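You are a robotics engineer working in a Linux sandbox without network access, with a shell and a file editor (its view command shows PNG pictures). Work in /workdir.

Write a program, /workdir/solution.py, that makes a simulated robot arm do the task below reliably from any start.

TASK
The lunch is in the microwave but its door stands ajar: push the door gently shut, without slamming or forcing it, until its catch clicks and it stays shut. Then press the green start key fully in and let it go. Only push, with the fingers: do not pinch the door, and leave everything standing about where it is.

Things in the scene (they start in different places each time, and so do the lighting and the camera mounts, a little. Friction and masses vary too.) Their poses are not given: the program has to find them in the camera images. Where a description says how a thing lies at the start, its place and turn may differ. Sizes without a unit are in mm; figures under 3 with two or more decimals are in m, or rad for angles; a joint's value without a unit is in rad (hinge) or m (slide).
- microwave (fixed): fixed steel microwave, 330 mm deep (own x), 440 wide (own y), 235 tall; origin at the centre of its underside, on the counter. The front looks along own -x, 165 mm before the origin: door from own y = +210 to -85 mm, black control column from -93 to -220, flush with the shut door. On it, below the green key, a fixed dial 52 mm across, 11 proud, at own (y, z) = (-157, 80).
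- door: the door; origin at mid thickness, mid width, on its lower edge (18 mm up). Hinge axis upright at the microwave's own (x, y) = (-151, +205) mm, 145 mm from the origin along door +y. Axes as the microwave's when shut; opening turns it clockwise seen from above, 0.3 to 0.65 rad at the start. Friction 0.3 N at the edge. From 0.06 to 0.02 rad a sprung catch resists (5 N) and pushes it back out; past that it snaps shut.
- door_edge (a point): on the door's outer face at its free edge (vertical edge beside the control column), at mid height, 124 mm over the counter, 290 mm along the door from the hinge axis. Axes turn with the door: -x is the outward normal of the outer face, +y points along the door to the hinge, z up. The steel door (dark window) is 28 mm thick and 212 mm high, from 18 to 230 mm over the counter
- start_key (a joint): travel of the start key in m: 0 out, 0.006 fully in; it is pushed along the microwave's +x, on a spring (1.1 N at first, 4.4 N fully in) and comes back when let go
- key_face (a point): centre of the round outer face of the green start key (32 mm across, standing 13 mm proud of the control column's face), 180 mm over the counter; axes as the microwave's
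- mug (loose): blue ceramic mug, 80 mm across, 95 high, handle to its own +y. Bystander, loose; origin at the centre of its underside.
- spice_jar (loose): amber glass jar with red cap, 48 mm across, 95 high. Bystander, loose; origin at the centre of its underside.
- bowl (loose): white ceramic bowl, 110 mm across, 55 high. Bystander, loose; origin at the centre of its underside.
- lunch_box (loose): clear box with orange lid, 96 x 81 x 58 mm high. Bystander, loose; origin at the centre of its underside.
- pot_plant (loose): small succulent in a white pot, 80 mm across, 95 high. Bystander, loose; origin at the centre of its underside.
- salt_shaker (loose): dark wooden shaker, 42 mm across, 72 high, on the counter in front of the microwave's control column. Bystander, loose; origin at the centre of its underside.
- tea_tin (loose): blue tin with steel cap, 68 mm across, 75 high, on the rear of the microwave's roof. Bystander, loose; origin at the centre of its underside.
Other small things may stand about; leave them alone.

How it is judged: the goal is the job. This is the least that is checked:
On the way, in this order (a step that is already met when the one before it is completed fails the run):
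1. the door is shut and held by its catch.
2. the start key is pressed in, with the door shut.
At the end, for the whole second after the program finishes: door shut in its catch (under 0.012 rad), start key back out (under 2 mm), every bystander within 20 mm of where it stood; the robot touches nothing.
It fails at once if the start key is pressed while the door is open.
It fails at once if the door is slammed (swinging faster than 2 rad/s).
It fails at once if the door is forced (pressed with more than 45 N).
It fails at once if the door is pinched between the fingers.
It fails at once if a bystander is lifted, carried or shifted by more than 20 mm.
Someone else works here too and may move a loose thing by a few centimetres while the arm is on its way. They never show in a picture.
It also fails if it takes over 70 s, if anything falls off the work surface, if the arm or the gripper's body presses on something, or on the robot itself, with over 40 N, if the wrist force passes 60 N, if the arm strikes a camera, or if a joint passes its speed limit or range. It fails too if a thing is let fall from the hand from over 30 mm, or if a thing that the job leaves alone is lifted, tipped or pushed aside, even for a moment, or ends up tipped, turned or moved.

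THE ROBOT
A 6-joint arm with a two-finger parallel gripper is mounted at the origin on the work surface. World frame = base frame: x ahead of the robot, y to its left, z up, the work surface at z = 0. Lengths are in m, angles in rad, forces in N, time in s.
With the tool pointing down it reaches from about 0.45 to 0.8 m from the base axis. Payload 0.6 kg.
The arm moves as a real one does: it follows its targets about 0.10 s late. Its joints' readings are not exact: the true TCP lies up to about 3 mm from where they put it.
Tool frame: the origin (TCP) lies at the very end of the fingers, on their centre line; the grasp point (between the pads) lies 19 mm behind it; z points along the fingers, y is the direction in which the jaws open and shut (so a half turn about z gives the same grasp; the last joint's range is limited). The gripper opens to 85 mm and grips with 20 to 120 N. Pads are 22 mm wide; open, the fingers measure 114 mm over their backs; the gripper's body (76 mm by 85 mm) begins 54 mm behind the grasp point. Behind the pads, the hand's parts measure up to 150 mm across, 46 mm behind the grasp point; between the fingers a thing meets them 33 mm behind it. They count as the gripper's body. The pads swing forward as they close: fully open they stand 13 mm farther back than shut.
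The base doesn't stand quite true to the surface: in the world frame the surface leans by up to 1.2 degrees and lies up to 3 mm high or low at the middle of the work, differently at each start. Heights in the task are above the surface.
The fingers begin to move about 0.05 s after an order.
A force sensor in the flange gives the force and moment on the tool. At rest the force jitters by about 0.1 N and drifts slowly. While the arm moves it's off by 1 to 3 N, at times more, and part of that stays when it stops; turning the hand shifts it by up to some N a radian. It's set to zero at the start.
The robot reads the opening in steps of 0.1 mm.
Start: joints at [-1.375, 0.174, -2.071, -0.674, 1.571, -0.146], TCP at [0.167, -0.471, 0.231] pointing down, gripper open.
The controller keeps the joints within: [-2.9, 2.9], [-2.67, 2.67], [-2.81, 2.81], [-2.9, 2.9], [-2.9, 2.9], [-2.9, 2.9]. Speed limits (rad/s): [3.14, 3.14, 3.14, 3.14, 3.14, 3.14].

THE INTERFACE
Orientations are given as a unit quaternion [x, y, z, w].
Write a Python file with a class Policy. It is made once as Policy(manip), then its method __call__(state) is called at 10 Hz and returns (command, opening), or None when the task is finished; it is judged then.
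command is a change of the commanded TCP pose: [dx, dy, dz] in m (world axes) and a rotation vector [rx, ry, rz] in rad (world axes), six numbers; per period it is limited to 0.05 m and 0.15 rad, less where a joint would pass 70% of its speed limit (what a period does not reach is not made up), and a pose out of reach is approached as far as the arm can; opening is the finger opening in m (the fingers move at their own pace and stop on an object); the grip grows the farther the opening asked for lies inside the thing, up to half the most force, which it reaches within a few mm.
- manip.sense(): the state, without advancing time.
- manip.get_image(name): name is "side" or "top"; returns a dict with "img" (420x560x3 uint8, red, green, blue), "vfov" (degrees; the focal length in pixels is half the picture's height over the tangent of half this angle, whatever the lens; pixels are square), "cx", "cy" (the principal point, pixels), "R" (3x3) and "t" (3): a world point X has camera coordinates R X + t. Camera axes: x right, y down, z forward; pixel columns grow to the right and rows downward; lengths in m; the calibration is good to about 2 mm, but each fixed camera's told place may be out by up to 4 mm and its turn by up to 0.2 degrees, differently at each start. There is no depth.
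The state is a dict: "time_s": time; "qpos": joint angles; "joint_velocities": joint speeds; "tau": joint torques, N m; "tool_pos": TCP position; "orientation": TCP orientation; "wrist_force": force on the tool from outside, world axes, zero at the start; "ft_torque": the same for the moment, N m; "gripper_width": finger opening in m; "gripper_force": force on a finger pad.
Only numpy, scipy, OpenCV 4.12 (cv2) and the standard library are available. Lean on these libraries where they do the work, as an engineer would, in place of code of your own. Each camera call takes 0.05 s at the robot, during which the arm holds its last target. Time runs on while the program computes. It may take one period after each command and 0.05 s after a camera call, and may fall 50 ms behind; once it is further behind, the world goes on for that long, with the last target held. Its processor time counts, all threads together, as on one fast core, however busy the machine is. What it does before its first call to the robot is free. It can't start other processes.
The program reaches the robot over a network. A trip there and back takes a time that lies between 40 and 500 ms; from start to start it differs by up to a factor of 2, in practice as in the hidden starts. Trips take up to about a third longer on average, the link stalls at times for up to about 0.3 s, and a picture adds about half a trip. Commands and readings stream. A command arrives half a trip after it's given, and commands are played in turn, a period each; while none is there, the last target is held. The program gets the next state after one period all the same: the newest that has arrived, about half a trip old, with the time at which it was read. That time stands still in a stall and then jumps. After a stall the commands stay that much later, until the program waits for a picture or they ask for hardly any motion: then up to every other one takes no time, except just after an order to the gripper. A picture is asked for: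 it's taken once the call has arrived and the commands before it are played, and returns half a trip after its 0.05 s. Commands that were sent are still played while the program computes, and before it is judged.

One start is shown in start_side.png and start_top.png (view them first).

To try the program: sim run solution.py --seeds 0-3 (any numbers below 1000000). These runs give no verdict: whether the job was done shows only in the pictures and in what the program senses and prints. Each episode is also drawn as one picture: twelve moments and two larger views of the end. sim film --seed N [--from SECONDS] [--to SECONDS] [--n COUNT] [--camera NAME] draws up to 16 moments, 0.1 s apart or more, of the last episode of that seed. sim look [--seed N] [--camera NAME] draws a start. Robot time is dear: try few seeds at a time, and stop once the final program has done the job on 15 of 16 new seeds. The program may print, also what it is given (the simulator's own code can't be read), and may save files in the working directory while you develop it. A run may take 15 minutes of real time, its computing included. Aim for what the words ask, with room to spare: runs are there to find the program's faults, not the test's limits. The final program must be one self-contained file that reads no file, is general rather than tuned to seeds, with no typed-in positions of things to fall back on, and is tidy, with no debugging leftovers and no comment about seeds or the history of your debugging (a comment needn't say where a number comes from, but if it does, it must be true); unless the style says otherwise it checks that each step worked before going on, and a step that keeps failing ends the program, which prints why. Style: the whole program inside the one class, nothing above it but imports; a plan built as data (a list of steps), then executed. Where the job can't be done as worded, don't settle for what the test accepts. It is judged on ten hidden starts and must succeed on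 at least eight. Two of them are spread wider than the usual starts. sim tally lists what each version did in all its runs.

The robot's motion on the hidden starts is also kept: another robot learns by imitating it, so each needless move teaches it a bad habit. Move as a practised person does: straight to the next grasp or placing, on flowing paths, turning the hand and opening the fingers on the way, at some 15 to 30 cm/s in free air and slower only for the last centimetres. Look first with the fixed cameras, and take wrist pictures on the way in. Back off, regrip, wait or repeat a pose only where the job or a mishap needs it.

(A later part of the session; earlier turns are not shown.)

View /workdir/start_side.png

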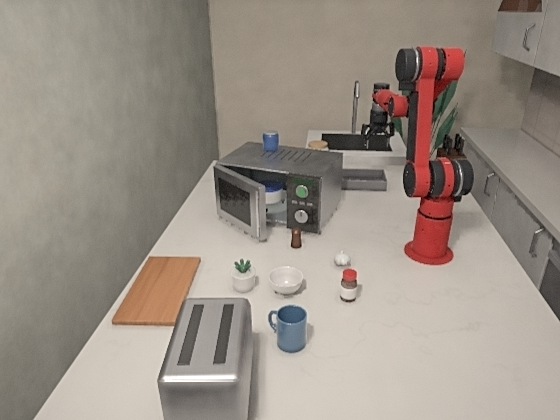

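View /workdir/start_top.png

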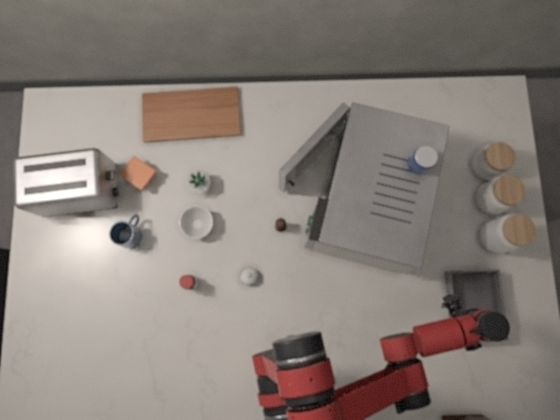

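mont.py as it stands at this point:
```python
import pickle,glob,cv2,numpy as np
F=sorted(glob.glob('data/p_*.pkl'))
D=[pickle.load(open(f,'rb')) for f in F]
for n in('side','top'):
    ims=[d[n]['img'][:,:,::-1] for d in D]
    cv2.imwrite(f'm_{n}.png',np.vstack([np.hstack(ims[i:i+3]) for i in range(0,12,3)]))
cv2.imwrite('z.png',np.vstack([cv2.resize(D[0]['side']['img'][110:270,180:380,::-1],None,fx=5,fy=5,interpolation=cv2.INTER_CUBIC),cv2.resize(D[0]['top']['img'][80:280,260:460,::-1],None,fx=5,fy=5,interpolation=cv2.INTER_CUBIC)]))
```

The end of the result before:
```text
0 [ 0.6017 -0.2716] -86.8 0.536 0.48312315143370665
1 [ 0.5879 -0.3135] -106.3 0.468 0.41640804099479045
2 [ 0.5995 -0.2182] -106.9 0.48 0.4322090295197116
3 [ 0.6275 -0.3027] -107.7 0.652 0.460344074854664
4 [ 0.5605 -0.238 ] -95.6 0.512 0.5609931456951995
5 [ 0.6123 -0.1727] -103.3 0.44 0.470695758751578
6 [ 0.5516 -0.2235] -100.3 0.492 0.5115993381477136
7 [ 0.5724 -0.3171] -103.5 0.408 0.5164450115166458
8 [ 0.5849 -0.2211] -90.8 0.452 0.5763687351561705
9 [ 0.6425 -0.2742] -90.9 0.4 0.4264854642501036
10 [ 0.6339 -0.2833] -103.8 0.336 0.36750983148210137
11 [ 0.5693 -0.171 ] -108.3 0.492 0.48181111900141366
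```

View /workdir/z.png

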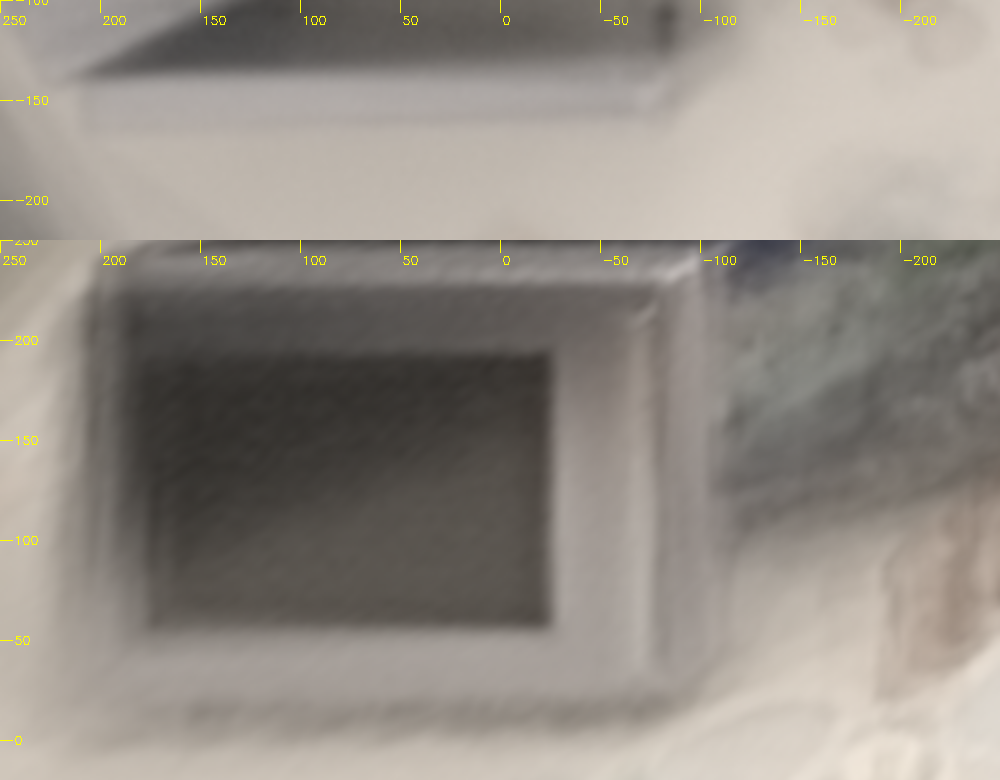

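```bash
cd /workdir; cat > vis.py <<'E'
import cv2
import numpy as np
from scipy.interpolate import BSpline
from scipy.ndimage import map_coordinates
from scipy.optimize import least_squares
from scipy.spatial.transform import Rotation


class Policy:
    HINGE = np.array([-0.151, 0.205, 0.0])
    KEY = np.array([-0.178, -0.157, 0.180])

    # ---------------------------------------------------------------- vision

    @staticmethod
    def _outline(corners_mm, closed=True):
        """Points every 12 mm along a polyline, each paired with a point just ahead of it."""
        corners = np.array(corners_mm, float)
        pairs = []
        for a, b in zip(corners, np.roll(corners, -1, 0) if closed else corners[1:]):
            length = np.linalg.norm(b - a)
            s = np.linspace(6, length - 6, max(2, int(length / 12)))[:, None, None] + [[0], [1]]
            pairs.append(a + (b - a) * s / length)
        return np.concatenate(pairs) / 1000

    def _wire_model(self):
        """The edges to look for, as (camera, on the door, polarity, points).

        Polarity 1 marks an outline that is darker inside, 0 one that may be either way.
        """
        line = self._outline
        roof = line([(-137, -93, 235), (-137, 220, 235), (165, 220, 235),
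                     (165, -220, 235), (-137, -220, 235)], closed=False)
        column_top = line([(-137, -93, 235), (-137, -220, 235), (-165, -220, 235), (-165, -93, 235)])
        column_face = line([(-165, -220, 235), (-165, -220, 14), (-165, -93, 14), (-165, -93, 235)],
                           closed=False)
        door_top = line([(-165, 210, 230), (-165, -85, 230), (-137, -85, 230), (-137, 210, 230)])
        door_face = line([(-165, 210, 230), (-165, -85, 230), (-165, -85, 18), (-165, 210, 18)])
        window = line([(-165, 175, 193), (-165, -21, 193), (-165, -21, 55), (-165, 175, 55)])
        return [("top", False, 0, roof), ("top", False, 1, column_top),
                ("side", False, 0, roof), ("side", False, 0, column_face),
                ("top", True, 0, door_top), ("side", True, 0, door_face), ("side", True, 1, window)]

    def _place(self, pose, points, on_door=False):
        """World positions of model points; pose is (x, y, z, lean x, lean y, yaw, door angle)."""
        if on_door:
            points = (points - self.HINGE) @ Rotation.from_euler("z", -pose[6]).as_matrix().T + self.HINGE
        return points @ Rotation.from_euler("zxy", pose[[5, 3, 4]]).as_matrix().T + pose[:3]

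    def _picture(self, name):
        cam = dict(self.manip.get_image(name))
        cam["f"] = cam["img"].shape[0] / 2 / np.tan(np.radians(cam["vfov"]) / 2)
        cam["centre"] = np.array([cam["cx"], cam["cy"]])
        grey = cv2.GaussianBlur(cam["img"].astype(np.float32).mean(2), (0, 0), 1.0)
        cam["gradient"] = [cv2.Sobel(grey, -1, *d) / 8 / (grey + 15) for d in ((1, 0), (0, 1))]
        return cam

    @staticmethod
    def _project(cam, points):
        local = points @ cam["R"].T + cam["t"]
        return local[..., :2] / local[..., 2:] * cam["f"] + cam["centre"]

    def _edge_pixels(self, cam, pairs):
        """Pixel positions and unit normals of edge points given in the world."""
        uv = self._project(cam, pairs)
        along = uv[..., 1, :] - uv[..., 0, :]
        normal = along[..., ::-1] * [1, -1] / np.linalg.norm(along, axis=-1, keepdims=True)
        return uv[..., 0, :], normal

    @staticmethod
    def _contrast(cam, uv, normal, polarity):
        gx, gy = (map_coordinates(g, [uv[..., 1], uv[..., 0]], order=1) for g in cam["gradient"])
        across = gx * normal[..., 0] + gy * normal[..., 1]
        return across if polarity else np.abs(across)

    def _best_pose(self, cams, edges, poses):
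        """The pose whose edges lie on the most contrast."""
        score = 0
        for name, on_door, polarity, pairs in edges:
            world = np.array([self._place(pose, pairs, on_door) for pose in poses])
            c = self._contrast(cams[name], *self._edge_pixels(cams[name], world), polarity)
            score = score + (1 + polarity) * (np.sign(c) * np.sqrt(np.abs(c))).sum(1)
        return poses[np.argmax(score)]

    @staticmethod
    def _green_spots(cam):
        """Centres of the round green spots in a picture."""
        rgb = cv2.GaussianBlur(cam["img"].astype(np.float32), (0, 0), 0.8)
        green = (rgb[..., 1] - np.maximum(rgb[..., 0], rgb[..., 2])) / (rgb[..., 1] + 20)
        mask = cv2.morphologyEx((green > 0.09).astype(np.uint8), cv2.MORPH_OPEN, np.ones((3, 3)))
        _, _, stats, centres = cv2.connectedComponentsWithStats(mask)
        return [c for (_, _, w, h, area), c in zip(stats[1:], centres[1:])
                if 4 <= min(w, h) and max(w, h) <= min(16, 1.8 * min(w, h)) and area > 0.55 * w * h]

    def _rough_poses(self, cam, spots):
        """Poses that put the key on a green spot within reach, its face towards the camera."""
        eye = -cam["R"].T @ cam["t"]
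        poses = []
        for spot in spots:
            ray = cam["R"].T @ np.append((spot - cam["centre"]) / cam["f"], 1)
            for height in self.KEY[2] + np.linspace(-0.012, 0.012, 9):
                key = eye + ray * (height - eye[2]) / ray[2]
                if np.hypot(*key[:2]) > 0.85:
                    continue
                for yaw in np.arctan2(ray[1], ray[0]) + np.arange(-0.9, 0.9, 0.02):
                    pose = np.array([0, 0, 0, 0, 0, yaw, 0])
                    pose[:2] = (key - self._place(pose, self.KEY))[:2]
                    poses.append(pose)
        return poses

    def _refine(self, cams, edges, pose, spot):
        """Fit the pose, and a small picture shift per camera, to the nearby edges and the key.

        Returns the pose and the share of the model's points that have an edge within a pixel.
        """
        x = np.append(pose, np.zeros(4))
        shift = {"side": slice(7, 9), "top": slice(9, 11)}

        def pixels(x, name, on_door, pairs):
            uv, normal = self._edge_pixels(cams[name], self._place(x, pairs, on_door))
            return uv + x[shift[name]], normal

        def misfit(x):
            parts = [((pixels(x, *edge)[0] - found) * normal).sum(1) * weight
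                     for edge, found, normal, weight in matches]
            key = self._project(cams["side"], self._place(x, self.KEY)) + x[shift["side"]] - spot
            return np.concatenate(parts), key

        def residuals(x):
            edge, key = misfit(x)
            priors = np.concatenate([x[2:5] / [0.003, 0.012, 0.012], x[7:] / 1.0])
            return np.concatenate([0.3 * edge / (1 + (edge / 0.7) ** 2) ** 0.25, key, priors])

        for reach in (4.0, 2.5, 1.5, 1.5):
            steps = np.arange(-reach, reach + 0.1, 0.25)
            matches, seen = [], []
            for name, on_door, polarity, pairs in edges:
                uv, normal = pixels(x, name, on_door, pairs)
                c = self._contrast(cams[name], uv + steps[:, None, None] * normal, normal, polarity)
                peak = c.argmax(0)
                good = (peak > 0) & (peak < len(steps) - 1) & (c.max(0) > 0.012)
                matches.append(((name, on_door, pairs), uv + steps[peak, None] * normal, normal, good))
                seen.append(good)
            x = least_squares(residuals, x, x_scale="jac", max_nfev=6).x
        self.dbg = x
        return x[:7], np.mean(np.concatenate(seen) & (np.abs(misfit(x)[0]) < 1))

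    def _locate(self):
        """Find the microwave and its door's angle in both cameras."""
        cams = {name: self._picture(name) for name in ("side", "top")}
        spots = self._green_spots(cams["side"])
        poses = self._rough_poses(cams["side"], spots)
        if not poses:
            return None, 0
        edges = self._wire_model()
        pose = self._best_pose(cams, [e for e in edges if not e[1]], poses)
        swings = [np.append(pose[:6], angle) for angle in np.arange(0.15, 0.9, 0.008)]
        pose = self._best_pose(cams, [e for e in edges if e[1]], swings)
        key = self._project(cams["side"], self._place(pose, self.KEY))
        spot = min(spots, key=lambda s: np.linalg.norm(s - key))
        self.cams=cams
        return self._refine(cams, edges, pose, spot)
E
cat > tv.py <<'E'
import pickle,glob,cv2,numpy as np,time,sys,importlib
P=importlib.import_module(sys.argv[1]).Policy
F=sorted(glob.glob('data/p_*.pkl'));T=[]
class M:
    def get_image(s,n): return s.d[n]
for f in F:
    m=M();m.d=pickle.load(open(f,'rb'));p=P.__new__(P);p.manip=m
    t=time.process_time();pose,q=p._locate();t=time.process_time()-t
    print(np.round(pose,4),round(q,2),p.dbg[7:].round(1),p._place(pose,p.KEY).round(4),len(p._green_spots(p.cams['side'])),round(t,2))
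    row=[]
    for n in('side','top'):
        c=p.cams[n];o=p._project(c,p._place(pose,np.array([-.07,0,.13]))).astype(int)-[100,100]
        im=cv2.resize(c['img'][o[1]:o[1]+200,o[0]:o[0]+200,::-1],None,fx=2.5,fy=2.5,interpolation=cv2.INTER_CUBIC)
        for nn,d,_,pr in p._wire_model():
            if nn==n:
                for u in p._project(c,p._place(pose,pr[:,0],d)): cv2.circle(im,tuple(((u-o+.5)*2.5-.5).round().astype(int)),1,(0,255,255),-1)
        row.append(im)
    T.append(np.hstack(row))
cv2.imwrite('z.png',np.vstack([np.hstack(T[i:i+2]) for i in range(0,8,2)]))
E
python3 -c "
import numpy;numpy.set_printoptions(suppress=True,linewidth=200)
import sys;sys.argv=['','vis'];exec(open('tv.py').read())"
```

View /workdir/z.png

```text
[ 0.6022 -0.2724 -0.0009  0.0043  0.0131 -1.5193  0.5201] 0.65 [ 0.1 -0.1 -0.3  0.1] [ 0.4386 -0.1035  0.1819] 3 0.31
[ 0.5806 -0.3196 -0.002   0.0066  0.0093 -1.89    0.487 ] 0.68 [ 0.9  1.  -0.  -0.6] [ 0.489  -0.1025  0.1803] 3 0.44
[ 0.5977 -0.2452 -0.0028  0.0053  0.0024 -1.8633  0.5274] 0.71 [-0.1  1.3  0.3  0.1] [ 0.4992 -0.0304  0.1786] 3 0.43
[ 0.6296 -0.3031 -0.0017 -0.0001  0.0076 -1.8656  0.6353] 0.68 [-0.5  0.7  0.2  0.4] [ 0.5324 -0.0872  0.1791] 3 0.43
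[ 0.5602 -0.2383 -0.0006  0.0005 -0.002  -1.6642  0.5185] 0.75 [ 0.  -0.1 -0.   0. ] [ 0.4201 -0.0465  0.1792] 2 0.29
[ 0.6145 -0.1692 -0.0021  0.0082  0.0056 -1.791   0.4189] 0.67 [-0.4  0.9  0.1  0.3] [0.5011 0.0373 0.1802] 2 0.43
[ 0.5496 -0.2239 -0.      0.0031  0.009  -1.7497  0.4941] 0.78 [ 0.1 -0.  -0.2 -0.1] [ 0.4284 -0.0213  0.1817] 4 0.42
[ 0.5736 -0.317  -0.0018  0.0058  0.0059 -1.8108  0.3695] 0.71 [-0.5  0.4  0.1  0.5] [ 0.4645 -0.1078  0.1801] 3 0.44
[ 0.5825 -0.2221  0.0003 -0.0023  0.0102 -1.5842  0.4586] 0.81 [ 0.1 -0.5 -0.3  0. ] [ 0.4298 -0.0416  0.1815] 2 0.43
[ 0.6457 -0.2742 -0.0034  0.0001  0.0088 -1.5885  0.3655] 0.68 [ 0.4  1.5  0.2 -0.3] [ 0.4935 -0.0935  0.178 ] 2 0.37
[ 0.6304 -0.3163 -0.0035  0.0072  0.0129 -1.84    0.3633] 0.77 [0.  1.4 0.3 0. ] [ 0.5287 -0.1043  0.1793] 3 0.43
[ 0.5723 -0.1724 -0.0015 -0.0019  0.0002 -1.8911  0.4503] 0.8 [-1.2  0.1  0.1  1.1] [0.4793 0.0463 0.1781] 3 0.43
```

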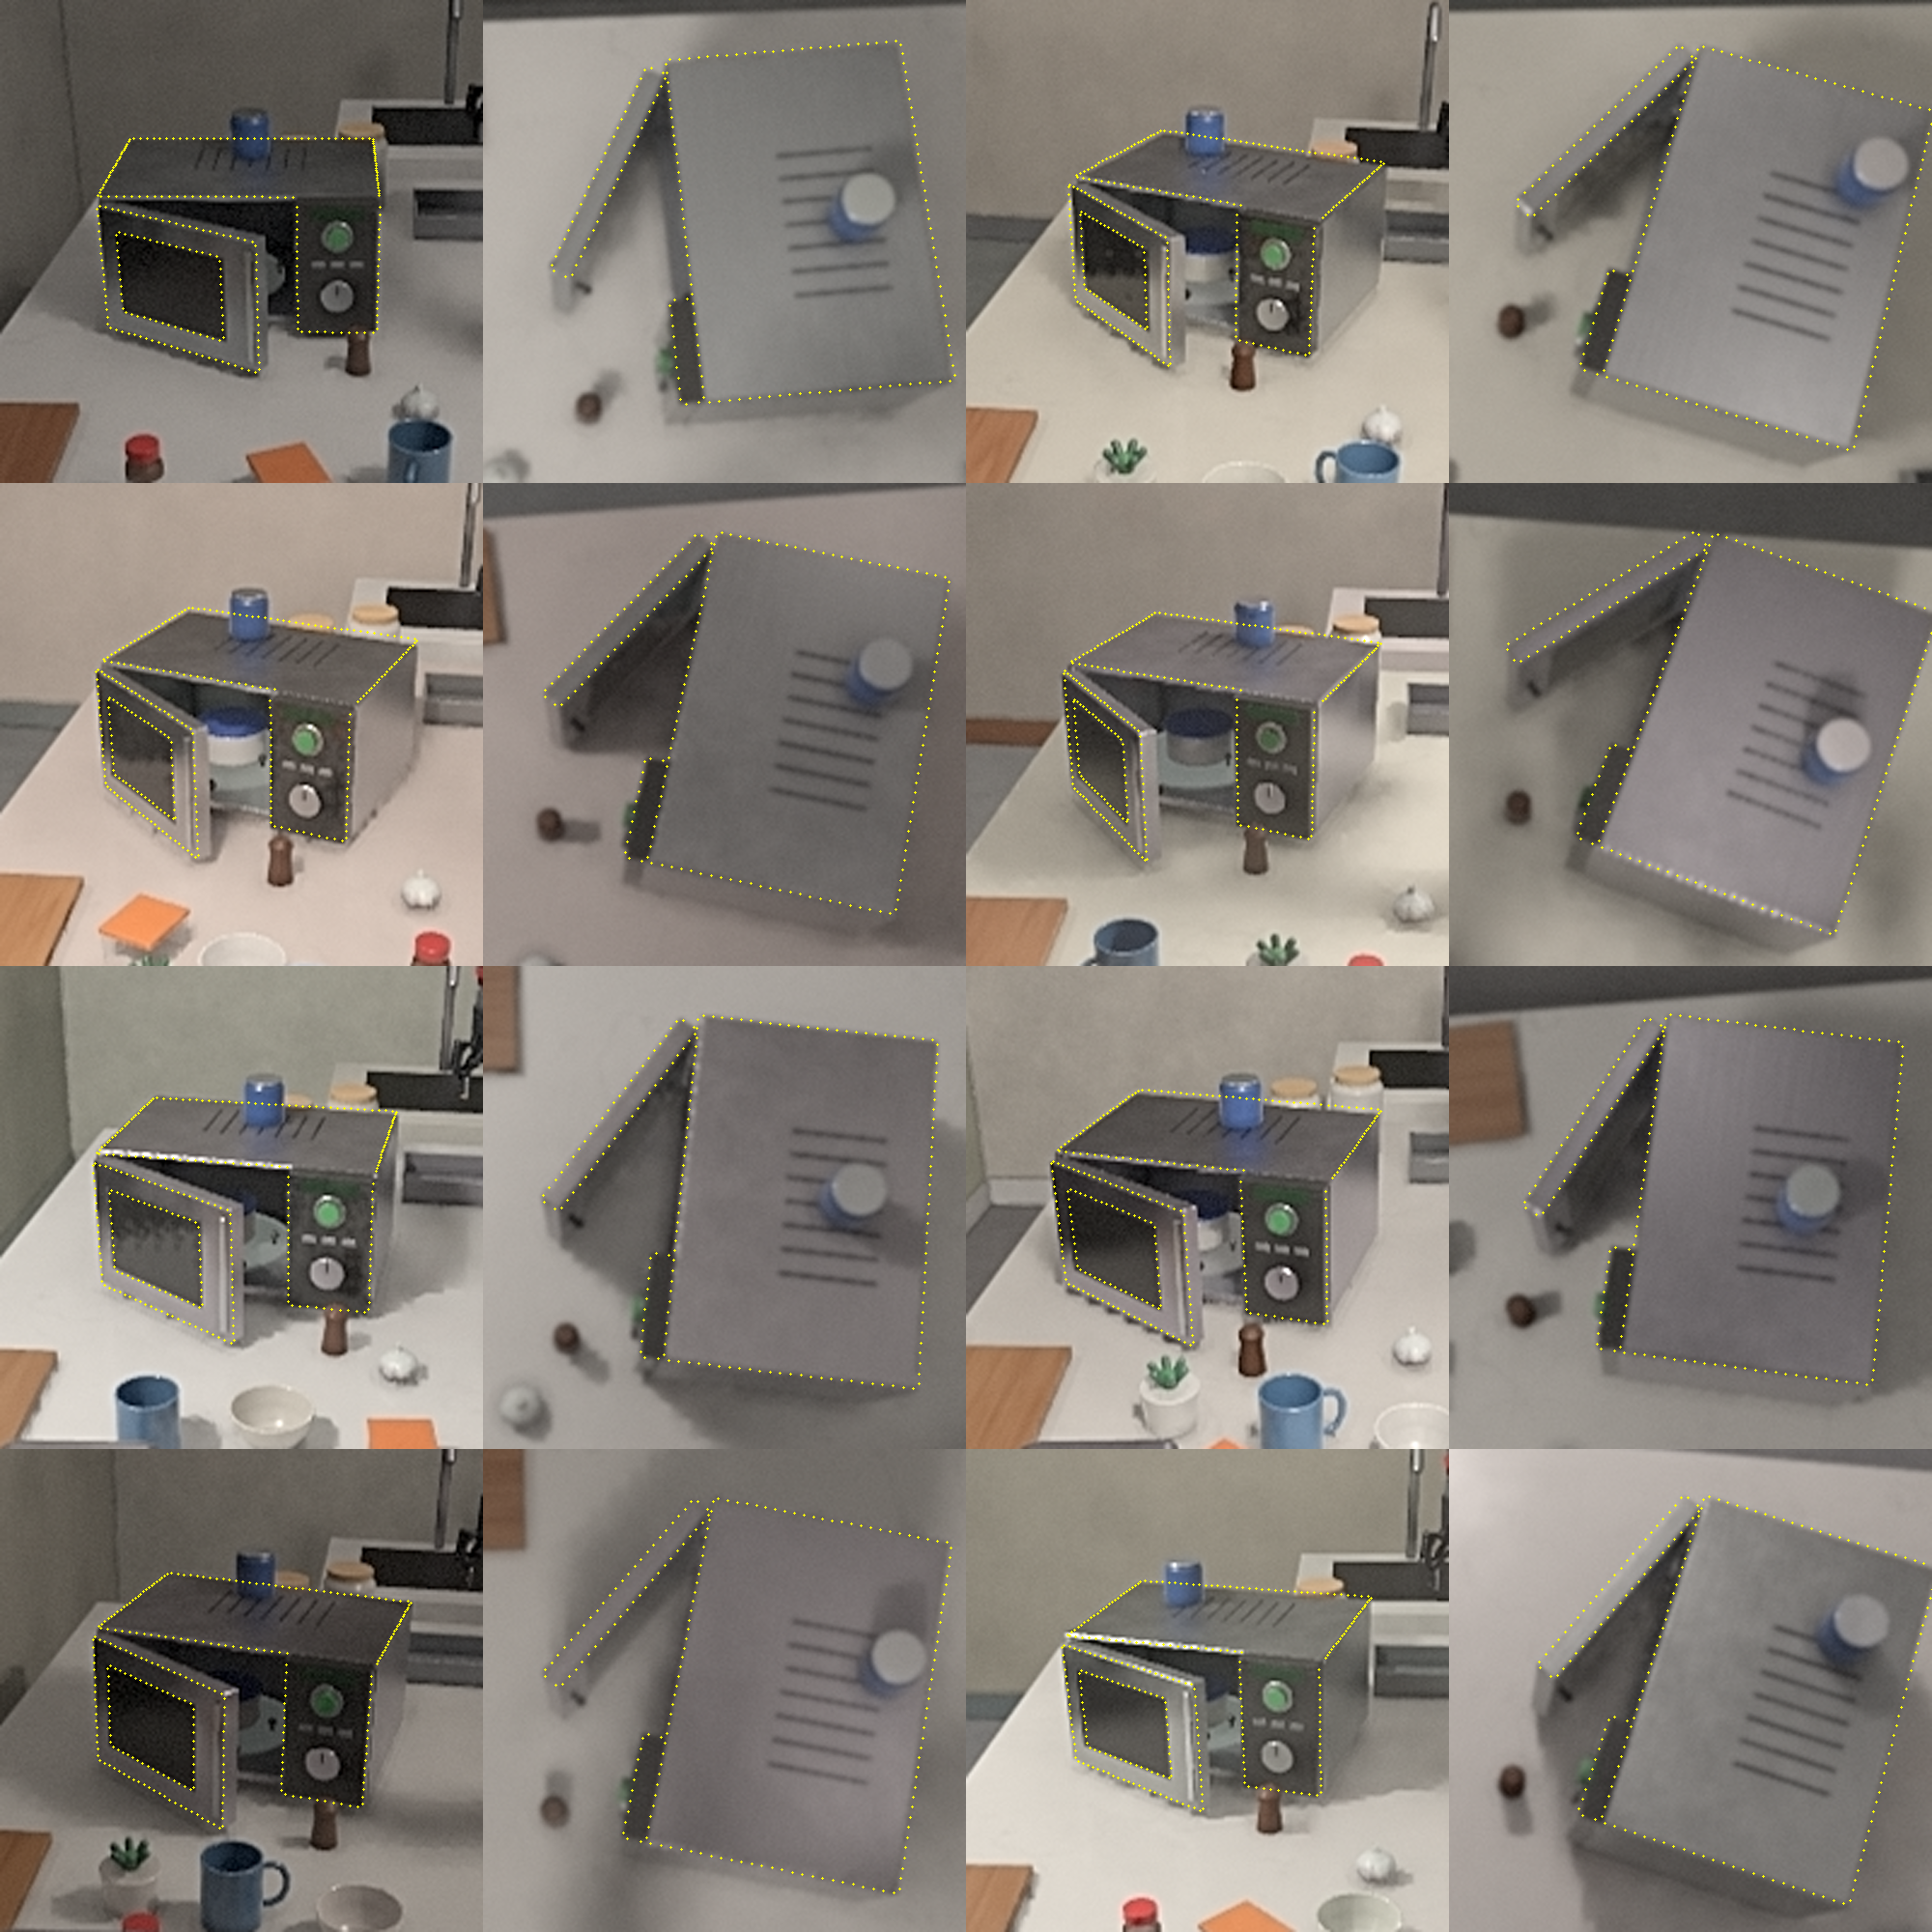

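```bash
cd /workdir; cp vis.py exp1.py; cat >> exp1.py <<'E'

    def __init__(self, manip):
        self.manip=manip; self.run=self._go(); self.log=[]
    def __call__(self, s):
        self.state=s
        out=next(self.run,None)
        self.log.append((dict(s),self.cmd.copy(),self.tag))
        if out is None:
            import pickle; pickle.dump((self.log,self.pose),open('/workdir/data/log_%.3f.pk'%self.pose[0],'wb'))
        return out
    @staticmethod
    def _rot(h): return Rotation.from_euler('xyz',[np.pi,-h[4],h[3]])
    def _send(self,h):
        d=np.r_[h[:3]-self.cmd[:3],(self._rot(h)*self._rot(self.cmd).inv()).as_rotvec()]
        self.cmd=h.copy(); return d,0.
    def _hand(self,p,a=0,tilt=.85):
        head=self.pose[5]-.6*a
        P=self._place(np.append(self.pose[:6],a),np.array(p),True)
        h=np.r_[P,head,tilt]; h[:3]-=self._rot(h).apply([.011,0,0]); return h
    def _follow(self,path,v):
        ds=np.linalg.norm(np.diff(path[:,:3],axis=0),axis=1)+1e-9; s=np.r_[0,np.cumsum(ds)]
        v=np.minimum(v,np.sqrt(2*.4*np.minimum(s,s[-1]-s))+.005)
        t=np.r_[0,np.cumsum(ds*2/(v[1:]+v[:-1]))]
        for tt in np.linspace(0,t[-1],int(t[-1]*10)+2)[1:]:
            yield self._send(np.array([np.interp(tt,t,c) for c in path.T]))
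    def _spl(self,C):
        C=np.array(C);k=min(3,len(C)-1)
        return BSpline(np.r_[[0]*k,np.linspace(0,1,len(C)-k+1),[1]*k],C,k)(np.linspace(0,1,200))
    def _creep(self,n,lim,mx):
        for _ in range(8): yield self._send(self.cmd)
        f0=self.state['wrist_force']
        for i in range(mx):
            if -(self.state['wrist_force']-f0)@n>lim: break
            yield self._send(self.cmd+np.r_[n*.0004,0,0])
        for _ in range(8): yield self._send(self.cmd)
    def _go(self):
        self.pose,q=self._locate(); print(self.pose,q)
        s=self.state;x=Rotation.from_quat(s['orientation']).apply([1,0,0])
        self.cmd=np.r_[s['tool_pos'],np.arctan2(x[1],x[0]),0];a=self.pose[6]
        self.tag='go'
        c0=self.cmd.copy();c2=self._hand([-.165,-.19,.33],a,.6)
        c1=c0+.12*(c2-c0);c1[2]=.35
        C=[c0,c1,c2,self._hand([-.27,-.12,.27],a),self._hand([-.24,-.04,.18],a),self._hand([-.19,-.04,.18],a)]
        yield from self._follow(self._spl(C),.25)
        self.tag='arc'
        yield from self._follow(np.vstack([self.cmd]+[self._hand([-.165,-.04,.18],b) for b in np.linspace(a+.05,.11,50)]),.08)
        n=np.array([np.cos(self.pose[5]),np.sin(self.pose[5]),0])
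        self.tag='latch'
        yield from self._creep(n,13,110)
        self.tag='over'
        yield from self._follow(self._spl([self.cmd,self._hand([-.215,-.04,.18]),self._hand([-.215,-.157,.18]),self._hand([-.19,-.157,.18])]),.15)
        self.tag='key'
        yield from self._creep(n,10,80)
        self.tag='out'
        yield from self._follow(self._spl([self.cmd,self._hand([-.23,-.157,.18])]),.1)
E
sim run exp1.py --seeds 4; ls pics data | tail -22
```

```text
seed 4: stopped at 5.68 s: the force at the wrist passed 60 N (5.68 s, 0.38 s of it while the program computed)
  peaks (forces smoothed over 0.04 s; joint_speed as a share of its limit): {'wrist_N': 61.11, 'joint_speed': 0.7}
  printed:
    [ 6.29575698e-01 -3.03139722e-01 -1.66009940e-03 -8.08525655e-05
      7.57876549e-03 -1.86555490e+00  6.35339315e-01] 0.6804979253112033
seed 4 drawn, picture: /workdir/pics/film_13_4.png
1 run
data:
p_1799213532988380054.pkl
p_1799213533006630957.pkl
p_1799213544978008619.pkl
p_1799213545431407544.pkl
p_1799213545970435839.pkl
p_1799213545986186911.pkl
p_1799213549043474197.pkl
p_1799213550139969732.pkl
p_1799213550363220011.pkl
p_1799213550492695624.pkl
p_1799213552974777189.pkl
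p_1799213554045247115.pkl

pics:
film_13_4.png
look_1.png
```

View /workdir/pics/film_13_4.png

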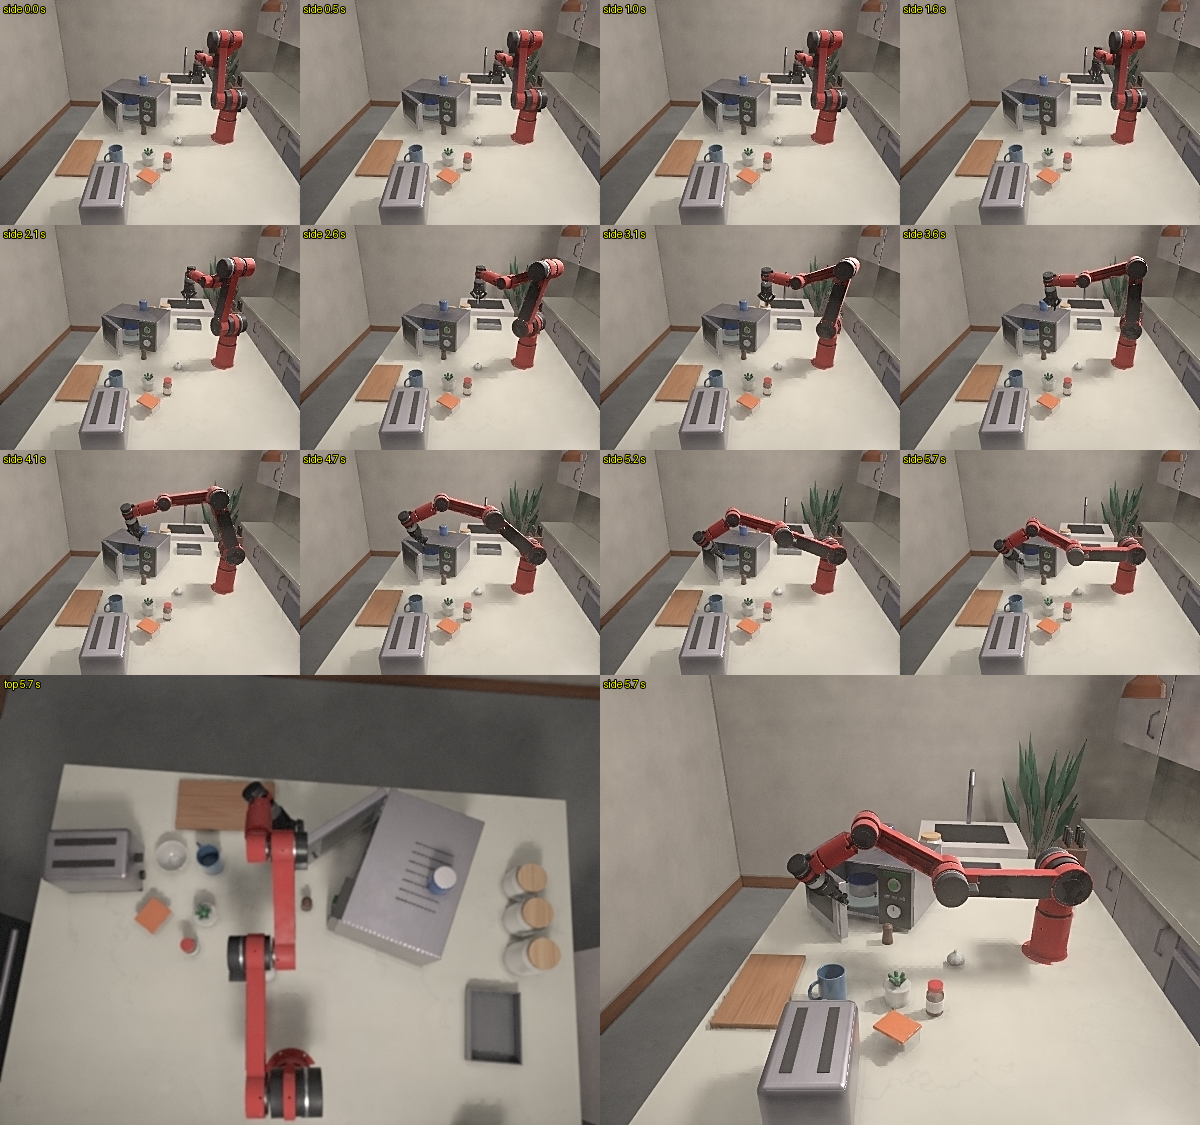

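```bash
cd /workdir; python3 - <<'E'
s=open('exp1.py').read()
s=s[:s.index("        self.pose,q=self._locate()")]+'''        self.pose=[0];self.tag=''
        s=self.state;x=Rotation.from_quat(s['orientation']).apply([1,0,0])
        self.cmd=np.r_[s['tool_pos'],np.arctan2(x[1],x[0]),0]
        for _ in range(8): yield self._send(self.cmd)
        for h in ([.17,-.45,.36,-1.2,0],[.42,-.15,.36,-1.4,.7],[.58,.1,.34,-1.0,.7],[.5,.1,.3,-1.9,.5]):
            yield from self._follow(self._spl([self.cmd,h]),.25)
            for _ in range(8): yield self._send(self.cmd)
'''
open('exp2.py','w').write(s)
E
sim run exp2.py --seeds 4
cat > kin.py <<'E'
import pickle,numpy as np
from scipy.optimize import least_squares
from scipy.spatial.transform import Rotation as R
np.set_printoptions(suppress=True,linewidth=200,precision=4)
L,_=pickle.load(open('data/log_0.000.pk','rb'))
for s,c,_ in L[::3]: print(round(s['time_s'],2),s['qpos'],s['tool_pos']-c[:3],s['wrist_force'].round(1),s['tau'].round(1),round(s['gripper_width'],4))
E
python3 kin.py
```

```text
seed 4: ran (11.47 s)
  peaks (forces smoothed over 0.04 s; joint_speed as a share of its limit): {'wrist_N': 3.08, 'joint_speed': 0.55}
seed 4 drawn, picture: /workdir/pics/film_14_4.png
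1 run
0.0 [-1.3754  0.1797 -2.0709 -0.6686  1.5708 -0.1462] [0. 0. 0.] [0. 0. 0.] [  0.3 -22.3  17.4  -4.6  -0.   -0. ] 0.0854
0.22 [-1.3754  0.1797 -2.0708 -0.6686  1.5708 -0.1462] [ 0.     -0.0001  0.0001] [-0.   0.   0.4] [  0.3 -22.4  17.3  -4.6   0.   -0. ] 0.0788
0.52 [-1.3754  0.1797 -2.0708 -0.6686  1.5708 -0.1462] [-0.     -0.      0.0001] [-0.1  0.1  0.1] [  0.3 -22.3  17.3  -4.6  -0.   -0. ] 0.0348
0.82 [-1.3754  0.1797 -2.0708 -0.6686  1.5708 -0.1462] [-0.0003 -0.0016 -0.0102] [0.3 0.5 0.2] [  0.3 -22.4  17.3  -4.6   0.   -0. ] 0.0
1.1 [-1.3754  0.172  -2.0667 -0.6576  1.5708 -0.1462] [-0.0014 -0.0079 -0.0521] [ 0.9  0.5 -0.1] [  1.8 -29.3  19.1  -4.    0.   -0.2] 0.0
1.42 [-1.3717  0.0951 -2.0069 -0.5258  1.5708 -0.1505] [-0.0019 -0.0117 -0.071 ] [ 1.8 -0.6 -1. ] [  1.8 -25.9  20.5  -4.    0.   -0.2] 0.0
1.7 [-1.3658  0.008  -1.8954 -0.3317  1.5707 -0.1565] [-0.0009 -0.0078 -0.0383] [-0.3 -0.4 -0.2] [  1.6 -17.8  18.5  -4.3   0.   -0.2] 0.0
1.99 [-1.3616 -0.0344 -1.8055 -0.1999  1.5708 -0.1607] [-0.     -0.0022 -0.0018] [0.6 0.2 0.6] [  1.4 -18.2  18.5  -4.6   0.   -0.2] 0.0
2.31 [-1.3607 -0.039  -1.7906 -0.1789  1.5708 -0.1615] [ 0.0002 -0.0012  0.0033] [ 0.   0.4 -0. ] [  1.6 -19.6  20.5  -4.4   0.   -0.2] 0.0
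2.62 [-1.3606 -0.039  -1.7898 -0.1789  1.5708 -0.1616] [-0.0015 -0.0036  0.0037] [ 0.1 -0.1 -0.2] [  1.6 -20.6  20.4  -4.8   0.1  -0.2] 0.0
2.92 [-1.3604 -0.0397 -1.79   -0.1795  1.5707 -0.1615] [-0.0221 -0.0284  0.004 ] [ 0.1  0.3 -0.4] [  2.7 -23.3  16.4  -5.9   0.2   0.3] 0.0
3.22 [-1.3292 -0.0859 -1.8586 -0.2381  1.5746 -0.1195] [-0.0507 -0.0631  0.0044] [0.6 0.2 0.8] [  3.6 -22.8  15.6  -6.    0.3   0.3] 0.0
3.51 [-1.2316 -0.1939 -2.0217 -0.3875  1.57    0.0043] [-0.0632 -0.0783  0.0052] [-1.2  0.1  1.9] [  4.1 -15.8  16.4  -6.   -0.3   0.3] 0.0
3.8 [-1.061  -0.2963 -2.1998 -0.5827  1.5183  0.2029] [-0.0647 -0.08    0.0056] [-0.2 -0.1  0.4] [ 3.5 -9.1 17.3 -5.7 -0.4  0.3] 0.0
3.97 [-0.9399 -0.3256 -2.2781 -0.69    1.4609  0.3338] [-0.0851 -0.1045  0.0058] [-0.4 -1.2 -1.2] [ 3.1 -8.3 17.  -5.7 -0.4  0.3] 0.0
4.42 [-0.6639 -0.3129 -2.3696 -0.8663  1.2876  0.6177] [-0.0708 -0.0877  0.0072] [-1.  -0.1  1.3] [ 7.2 -0.5 15.9 -5.3 -0.7  0.4] 0.0
4.72 [-0.4043 -0.2337 -2.3744 -0.9338  1.0987  0.8751] [-0.0397 -0.049   0.0046] [ 0.7  1.1 -1.3] [-0.8 -7.1 19.7 -5.3 -0.7  0.1] 0.0
5.01 [-0.2417 -0.1613 -2.3319 -0.9173  0.9679  1.0502] [-0.0091 -0.0125  0.0049] [-0.8  2.3 -0.3] [ -1.1 -10.5  18.   -4.4  -0.7   0. ] 0.0
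5.3 [-0.1954 -0.136  -2.3112 -0.8986  0.9269  1.105 ] [ 0.0002 -0.0016  0.0045] [-0.2  1.5  0.2] [  0.7 -10.2  18.1  -4.4  -0.8   0.1] 0.0
5.62 [-0.1949 -0.1348 -2.3107 -0.8977  0.9253  1.1063] [-0.0013 -0.0042  0.0044] [-0.3  1.6  0.3] [ 1.4 -9.4 18.2 -4.3 -0.8  0.2] 0.0
5.9 [-0.1944 -0.1344 -2.3106 -0.8976  0.9251  1.1063] [-0.0188 -0.0316  0.0065] [-0.3  1.3  0.4] [ 2.1 -9.  18.4 -4.3 -0.9  0.2] 0.0
6.22 [-0.157  -0.1193 -2.2944 -0.8861  0.9211  1.1236] [-0.0445 -0.0718  0.0097] [0.2 1.6 0.2] [ 3.5 -7.9 18.9 -4.2 -0.9  0.2] 0.0
6.51 [-0.055  -0.0662 -2.2412 -0.8601  0.912   1.1656] [-0.0563 -0.0904  0.011 ] [-0.3  1.9 -1.3] [ 2.5 -9.1 19.  -4.3 -0.8  0.2] 0.0
6.82 [ 0.0767  0.0317 -2.1462 -0.837   0.9042  1.2059] [-0.0548 -0.0879  0.0104] [-0.4  2.1 -1.4] [  1.4 -13.2  18.7  -4.4  -0.9   0.1] 0.0
7.09 [ 0.1772  0.1342 -2.0432 -0.8268  0.9016  1.2203] [-0.0432 -0.0695  0.0084] [-0.5  0.  -0.8] [  1.3 -16.9  18.7  -4.3  -0.9   0.2] 0.0
7.42 [ 0.2612  0.2443 -1.9256 -0.8205  0.9016  1.2167] [-0.0137 -0.023   0.0038] [ 0.4  1.5 -0.3] [  0.1 -23.8  17.7  -4.4  -0.5  -0.2] 0.0
7.72 [ 0.2888  0.2854 -1.8755 -0.8181  0.9031  1.2097] [-0.0003 -0.0025  0.0035] [0.  0.6 0.5] [  0.4 -24.7  17.6  -4.4  -0.5  -0.2] 0.0
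8.01 [ 0.2896  0.2866 -1.8732 -0.818   0.9033  1.2091] [ 0.0003 -0.0017  0.0039] [0.1 0.7 0. ] [  1.  -24.4  18.4  -4.3  -0.4  -0.2] 0.0
8.31 [ 0.2896  0.2866 -1.873  -0.818   0.9034  1.209 ] [ 0.0094 -0.0017  0.0085] [ 0.3  0.7 -0.1] [  1.4 -24.7  18.3  -4.3  -0.4  -0.2] 0.0
8.61 [ 0.2906  0.2843 -1.8652 -0.7881  0.9034  1.2354] [ 0.0464 -0.0017  0.0257] [-0.1 -0.2 -0.1] [  1.7 -31.4  21.2  -2.4  -0.5   0.8] 0.0
8.91 [ 0.2929  0.2574 -1.7338 -0.4089  0.9397  1.5886] [ 0.0516 -0.0005  0.0278] [ 1.   3.3 -0.2] [ -3.  -27.6  18.7  -4.7  -0.3   0.3] 0.0
9.22 [ 0.2625  0.2526 -1.5973 -0.0501  1.0783  2.0354] [ 0.0136 -0.0009  0.0107] [0.6 1.9 1.5] [ -1.  -26.3  17.4  -4.9  -0.4  -0.2] 0.0
9.51 [ 0.2448  0.2509 -1.5792  0.0161  1.1361  2.1655] [ 0.0005 -0.0013  0.0035] [0.2 2.3 0.7] [ -1.  -28.6  19.7  -3.9  -0.3   0.1] 0.0
9.81 [ 0.244   0.2501 -1.5786  0.0171  1.1377  2.1684] [ 0.0003 -0.0014  0.0039] [0.8 2.2 0.2] [ -1.4 -28.6  19.7  -3.8  -0.2   0.2] 0.0
```

```bash
cd /workdir; cat > kin.py <<'E'
import pickle,numpy as np
from scipy.optimize import least_squares
from scipy.spatial.transform import Rotation as R
np.set_printoptions(suppress=True,linewidth=200,precision=4)
L,_=pickle.load(open('data/log_0.000.pk','rb'))
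A=[];b=[];E=[]
for s,c,_ in L:
    q=s['qpos'];Rz=R.from_euler('z',q[0]).as_matrix();z=R.from_quat(s['orientation']).apply([0,0,1])
    u=lambda a:Rz@[np.sin(a),0,np.cos(a)]
    a2=q[1];a3=q[1]-q[2];a4=a3+q[3]
    A.append(np.array([[0,0,1],Rz[:,0],Rz[:,1],u(a2),u(a3),u(a4),u(a4+np.pi/2),z]).T);b.append(s['tool_pos'])
    E.append(z-(u(a4+np.pi/2)*np.sin(q[4])-Rz[:,1]*np.cos(q[4])))
A=np.vstack(A);b=np.hstack(b);x=np.linalg.lstsq(A,b,rcond=None)[0];print(x,abs(A@x-b).max(),np.abs(E).max())
for s,c,_ in L[::20]:
    q=s['qpos'];r=R.from_euler('ZYZ',[q[0],q[1]-q[2]+q[3],-q[4]+np.pi/2])*R.from_euler('y',np.pi/2)
    print((r.inv()*R.from_quat(s['orientation'])).as_rotvec(),q[5])
E
python3 kin.py
```

```text
[ 0.2916  0.      0.0724  0.3564  0.2867  0.2091 -0.      0.2325] 4.718447854656915e-16 5.984795992119984e-16
[ 0.     -0.0001  2.9963] -0.14620082244566618
[ 0.     -0.0001  2.9826] -0.15984917087079797
[ 0.0382  0.2575 -2.8366] 0.29342881797564746
[ 0.793  1.283 -1.703] 1.106346600591259
[ 0.872   1.261  -1.5994] 1.2091430248274613
[ 0.795   0.4201 -0.9088] 2.1684624744265095
```

```bash
cd /workdir; cat > ik.py <<'E'
import numpy as np
from scipy.spatial.transform import Rotation as R
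def ik(h):
    r=R.from_euler('xyz',[np.pi,-h[4],h[3]]).as_matrix();z=r[:,2];W=h[:3]-.2325*z
    q1=np.arctan2(W[1],W[0])-np.arcsin(.0724/np.hypot(*W[:2]));ex=np.array([np.cos(q1),np.sin(q1),0]);ey=np.array([-ex[1],ex[0],0])
    q5=np.arccos(-z@ey);a4=np.arctan2(-z[2],z@ex)
    p=np.array([W@ex-.2091*np.sin(a4),W[2]-.2916-.2091*np.cos(a4)]);d=np.linalg.norm(p)
    c=(d*d-.3564**2-.2867**2)/(2*.3564*.2867);q3=-np.arccos(np.clip(c,-1,1))
    q2=np.arctan2(p[0],p[1])-np.arctan2(.2867*np.sin(-q3),.3564+.2867*np.cos(q3))
    ax=np.sin(a4)*ex+[0,0,np.cos(a4)]
    q6=np.arctan2(-ax@r[:,1],ax@r[:,0])
    return np.array([q1,q2,q3,a4-q2+q3,q5,q6]),d
if __name__=='__main__':
    np.set_printoptions(suppress=True,linewidth=200,precision=2)
    print(ik(np.array([.167,-.471,.231,-1.229,0])),ik(np.array([.5,.1,.304,-1.9,.5])))
    rz=lambda a:R.from_euler('z',a).as_matrix();H=np.array([-.151,.205,0])
    for p in ([.63,-.30,-1.87,.64],[.66,-.17,-1.92,.65],[.70,-.14,-2.0,.7],[.52,-.33,-1.45,.3]):
      print(p)
      for a,pt in((p[3],[-.22,-.04,.2]),(0,[-.17,-.04,.19]),(0,[-.18,-.157,.18])):
        X=rz(p[2])@(rz(-a)@(pt-H)+H)+[p[0],p[1],0]
        for dh in (0,.4):
          print(' ',a,X,dh,np.array([ik(np.r_[X,p[2]-a+dh,t])[1] for t in (0,.2,.35,.5,.65,.8)]),ik(np.r_[X,p[2]-a+dh,.8])[0])
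E
python3 ik.py
```

```text
(array([-1.38,  0.17, -2.07, -0.67,  1.57, -0.15]), np.float64(0.3331343944249342)) (array([ 0.24,  0.26, -1.56,  0.04,  1.15,  2.2 ]), np.float64(0.4603919831326749))
[0.63, -0.3, -1.87, 0.64]
  0.64 [0.78 0.02 0.2 ] 0 [0.59 0.63 0.67 0.71 0.75 0.79] [ 0.05  1.31 -0.    0.98  1.17  2.71]
  0.64 [0.78 0.02 0.2 ] 0.4 [0.59 0.62 0.64 0.67 0.69 0.72] [ 0.11  1.32 -0.    0.81  0.96  2.4 ]
  0 [ 0.64 -0.13  0.19] 0 [0.46 0.47 0.47 0.48 0.49 0.5 ] [-0.06  0.74 -1.38 -0.31  0.8   1.91]
  0 [ 0.64 -0.13  0.19] 0.4 [0.46 0.44 0.43 0.43 0.42 0.42] [-0.05  0.76 -1.75 -1.09  0.78  1.35]
  0 [ 0.53 -0.08  0.18] 0 [0.35 0.36 0.36 0.37 0.38 0.4 ] [ 0.01  0.51 -1.82 -0.46  0.82  2.  ]
  0 [ 0.53 -0.08  0.18] 0.4 [0.35 0.33 0.32 0.32 0.31 0.31] [ 0.02  0.58 -2.15 -1.25  0.77  1.46]
[0.66, -0.17, -1.92, 0.65]
  0.65 [0.83 0.15 0.2 ] 0 [0.65 0.7  0.74 0.78 0.83 0.87] [ 0.17  1.32 -0.    1.01  1.28  2.85]
  0.65 [0.83 0.15 0.2 ] 0.4 [0.65 0.68 0.72 0.75 0.78 0.82] [ 0.22  1.33 -0.    0.89  1.06  2.57]
  0 [0.68 0.   0.19] 0 [0.49 0.51 0.52 0.54 0.56 0.58] [ 0.12  0.92 -0.89  0.19  0.88  2.2 ]
  0 [0.68 0.   0.19] 0.4 [0.49 0.48 0.48 0.48 0.48 0.49] [ 0.14  0.79 -1.43 -0.55  0.78  1.7 ]
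  0 [0.57 0.05 0.18] 0 [0.38 0.41 0.43 0.45 0.47 0.5 ] [ 0.21  0.67 -1.37  0.04  0.92  2.3 ]
  0 [0.57 0.05 0.18] 0.4 [0.38 0.38 0.39 0.39 0.4  0.41] [ 0.25  0.59 -1.78 -0.59  0.79  1.85]
[0.7, -0.14, -2.0, 0.7]
  0.7 [0.91 0.16 0.2 ] 0 [0.72 0.78 0.82 0.87 0.91 0.96] [ 0.15  1.34 -0.    1.01  1.36  2.94]
  0.7 [0.91 0.16 0.2 ] 0.4 [0.72 0.77 0.8  0.84 0.88 0.92] [ 0.21  1.35 -0.    0.92  1.13  2.67]
  0 [0.73 0.03 0.19] 0 [0.54 0.56 0.58 0.61 0.63 0.66] [ 0.14  1.32 -0.    0.75  0.92  2.31]
  0 [0.73 0.03 0.19] 0.4 [0.54 0.54 0.55 0.55 0.56 0.57] [ 0.17  0.95 -1.   -0.18  0.79  1.85]
  0 [0.63 0.09 0.18] 0 [0.44 0.47 0.5  0.52 0.55 0.58] [ 0.23  0.91 -0.87  0.36  0.97  2.41]
  0 [0.63 0.09 0.18] 0.4 [0.44 0.45 0.46 0.47 0.48 0.5 ] [ 0.28  0.74 -1.39 -0.26  0.82  2.  ]
[0.52, -0.33, -1.45, 0.3]
  0.3 [ 0.48 -0.04  0.2 ] 0 [0.3  0.3  0.31 0.32 0.33 0.34] [ 0.09  0.34 -2.05 -0.55  0.81  1.95]
  0.3 [ 0.48 -0.04  0.2 ] 0.4 [0.3  0.28 0.27 0.26 0.25 0.25] [ 0.1   0.46 -2.38 -1.39  0.78  1.4 ]
  0 [ 0.46 -0.17  0.19] 0 [0.3  0.28 0.26 0.25 0.24 0.23] [-0.17  0.63 -2.43 -1.78  0.81  1.17]
  0 [ 0.46 -0.17  0.19] 0.4 [0.3  0.26 0.23 0.21 0.2  0.21] [-0.25  0.93 -2.51 -2.5   1.03  0.62]
  0 [ 0.34 -0.17  0.18] 0 [0.21 0.17 0.15 0.13 0.12 0.12] [-0.24  0.94 -2.84 -2.56  0.84  1.07]
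  0 [ 0.34 -0.17  0.18] 0.4 [0.21 0.15 0.12 0.1  0.1  0.12] [-0.38  1.51 -2.84 -3.46  1.11  0.5 ]
```

```bash
cd /workdir; cp vis.py exp3.py; cat >> exp3.py <<'E'

    def __init__(self, manip):
        self.manip=manip; self.run=self._go(); self.log=[]
    def __call__(self, s):
        self.state=s
        out=next(self.run,None)
        self.log.append((dict(s),self.cmd.copy(),self.tag))
        if out is None:
            import pickle; pickle.dump((self.log,self.pose),open('/workdir/data/log_%.3f.pk'%self.pose[0],'wb'))
        return out
    @staticmethod
    def _rot(h): return Rotation.from_euler('ZXY',h[3:]*[1,1,-1])*Rotation.from_euler('x',np.pi)
    def _send(self,h):
        d=np.r_[h[:3]-self.cmd[:3],(self._rot(h)*self._rot(self.cmd).inv()).as_rotvec()]
        self.cmd=h.copy(); return d,0.
    def _hand(self,p,a=0,att=(0.1,.75)):
        P=self._place(np.append(self.pose[:6],a),np.array(p),True)
        h=np.r_[P,self.pose[5]-a,att]; h[:3]-=self._rot(h).apply([.011,0,0]); return h
    def _follow(self,path,v):
        ds=np.linalg.norm(np.diff(path[:,:3],axis=0),axis=1)+1e-9; s=np.r_[0,np.cumsum(ds)]
        v=np.minimum(v,np.sqrt(2*.4*np.minimum(s,s[-1]-s))+.005)
        t=np.r_[0,np.cumsum(ds*2/(v[1:]+v[:-1]))]
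        for tt in np.linspace(0,t[-1],int(t[-1]*10)+2)[1:]:
            yield self._send(np.array([np.interp(tt,t,c) for c in path.T]))
    def _spl(self,C):
        C=np.array(C);k=min(3,len(C)-1)
        return BSpline(np.r_[[0]*k,np.linspace(0,1,len(C)-k+1),[1]*k],C,k)(np.linspace(0,1,200))
    def _creep(self,n,lim,mx):
        for _ in range(8): yield self._send(self.cmd)
        f0=self.state['wrist_force']
        for i in range(mx):
            if -(self.state['wrist_force']-f0)@n>lim: break
            yield self._send(self.cmd+np.r_[n*.0004,0,0])
        for _ in range(8): yield self._send(self.cmd)
    def _go(self):
        self.pose,q=self._locate(); print(self.pose,q)
        s=self.state;x=Rotation.from_quat(s['orientation']).apply([1,0,0])
        self.cmd=np.r_[.167,-.471,.231,-1.229,0,0];a=self.pose[6]
        self.tag='go';A=np.array([.5,.25]);B=np.array([.1,.75])
        c0=self.cmd.copy();c2=self._hand([-.165,-.19,.33],a,A)
        c1=c0+.12*(c2-c0);c1[2]=.35
        C=[c0,c1,c2,self._hand([-.225,-.08,.27],a,A),self._hand([-.21,-.035,.195],a,A),self._hand([-.18,-.035,.195],a,A)]
        yield from self._follow(self._spl(C),.25)
        self.tag='arc'
        yield from self._follow(np.vstack([self.cmd]+[self._hand([-.165,-.035,.195],a+.05+(.06-a)*u,A+(B-A)*u) for u in np.linspace(0,1,50)]),.08)
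        n=np.array([np.cos(self.pose[5]),np.sin(self.pose[5]),0])
        self.tag='latch'
        yield from self._creep(n,12,110)
        self.tag='over'
        yield from self._follow(self._spl([self.cmd,self._hand([-.215,-.04,.19]),self._hand([-.215,-.157,.18]),self._hand([-.19,-.157,.18])]),.15)
        self.tag='key'
        yield from self._creep(n,9,80)
        self.tag='out'
        yield from self._follow(self._spl([self.cmd,self._hand([-.23,-.157,.18])]),.1)
E
cat > pl.py <<'E'
import pickle,numpy as np,sys
from scipy.spatial.transform import Rotation as R
from exp3 import Policy
np.set_printoptions(suppress=True,linewidth=200,precision=2)
L,p=pickle.load(open(sys.argv[1],'rb'));M=R.from_euler('zxy',p[[5,3,4]]).inv()
for i,(s,c,t) in enumerate(L):
    if t=='go' and i%4: continue
    X=M.apply(s['tool_pos']+R.from_quat(s['orientation']).apply([.011,0,0])-p[:3])*1e3
    C=M.apply(c[:3]+Policy._rot(c).apply([.011,0,0])-p[:3])*1e3
    print(t,'%.2f'%s['time_s'],'%.1f'%C[0],X.round(1),M.apply(s['wrist_force']).round(1),s['qpos'][2].round(2))
E
sim run exp3.py --seeds 4; python3 pl.py data/log_0.630.pk
```

```text
seed 4: stopped at 8.22 s: the program stopped with an error, or used up its computing time (8.22 s, 0.39 s of it while the program computed)
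  peaks (forces smoothed over 0.04 s; joint_speed as a share of its limit): {'wrist_N': 3.31, 'joint_speed': 0.4}
  printed:
    Traceback (most recent call last):
      File "/workdir/exp3.py", line 168, in __call__
        out=next(self.run,None)
      File "/workdir/exp3.py", line 210, in _go
        yield from self._creep(n,12,110)
      File "/workdir/exp3.py", line 195, in _creep
        yield self._send(self.cmd+np.r_[n*.0004,0,0])
                         ~~~~~~~~^~~~~~~~~~~~~~~~~~~
    ValueError: operands could not be broadcast together with shapes (6,) (5,) 
    [ 6.29575698e-01 -3.03139722e-01 -1.66009940e-03 -8.08525655e-05
      7.57876549e-03 -1.86555490e+00  6.35339315e-01] 0.6804979253112033
seed 4 drawn, picture: /workdir/pics/film_15_4.png
1 run
Traceback (most recent call last):
  File "/workdir/pl.py", line 5, in <module>
    L,p=pickle.load(open(sys.argv[1],'rb'));M=R.from_euler('zxy',p[[5,3,4]]).inv()
                    ~~~~^^^^^^^^^^^^^^^^^^
FileNotFoundError: [Errno 2] No such file or directory: 'data/log_0.630.pk'
```

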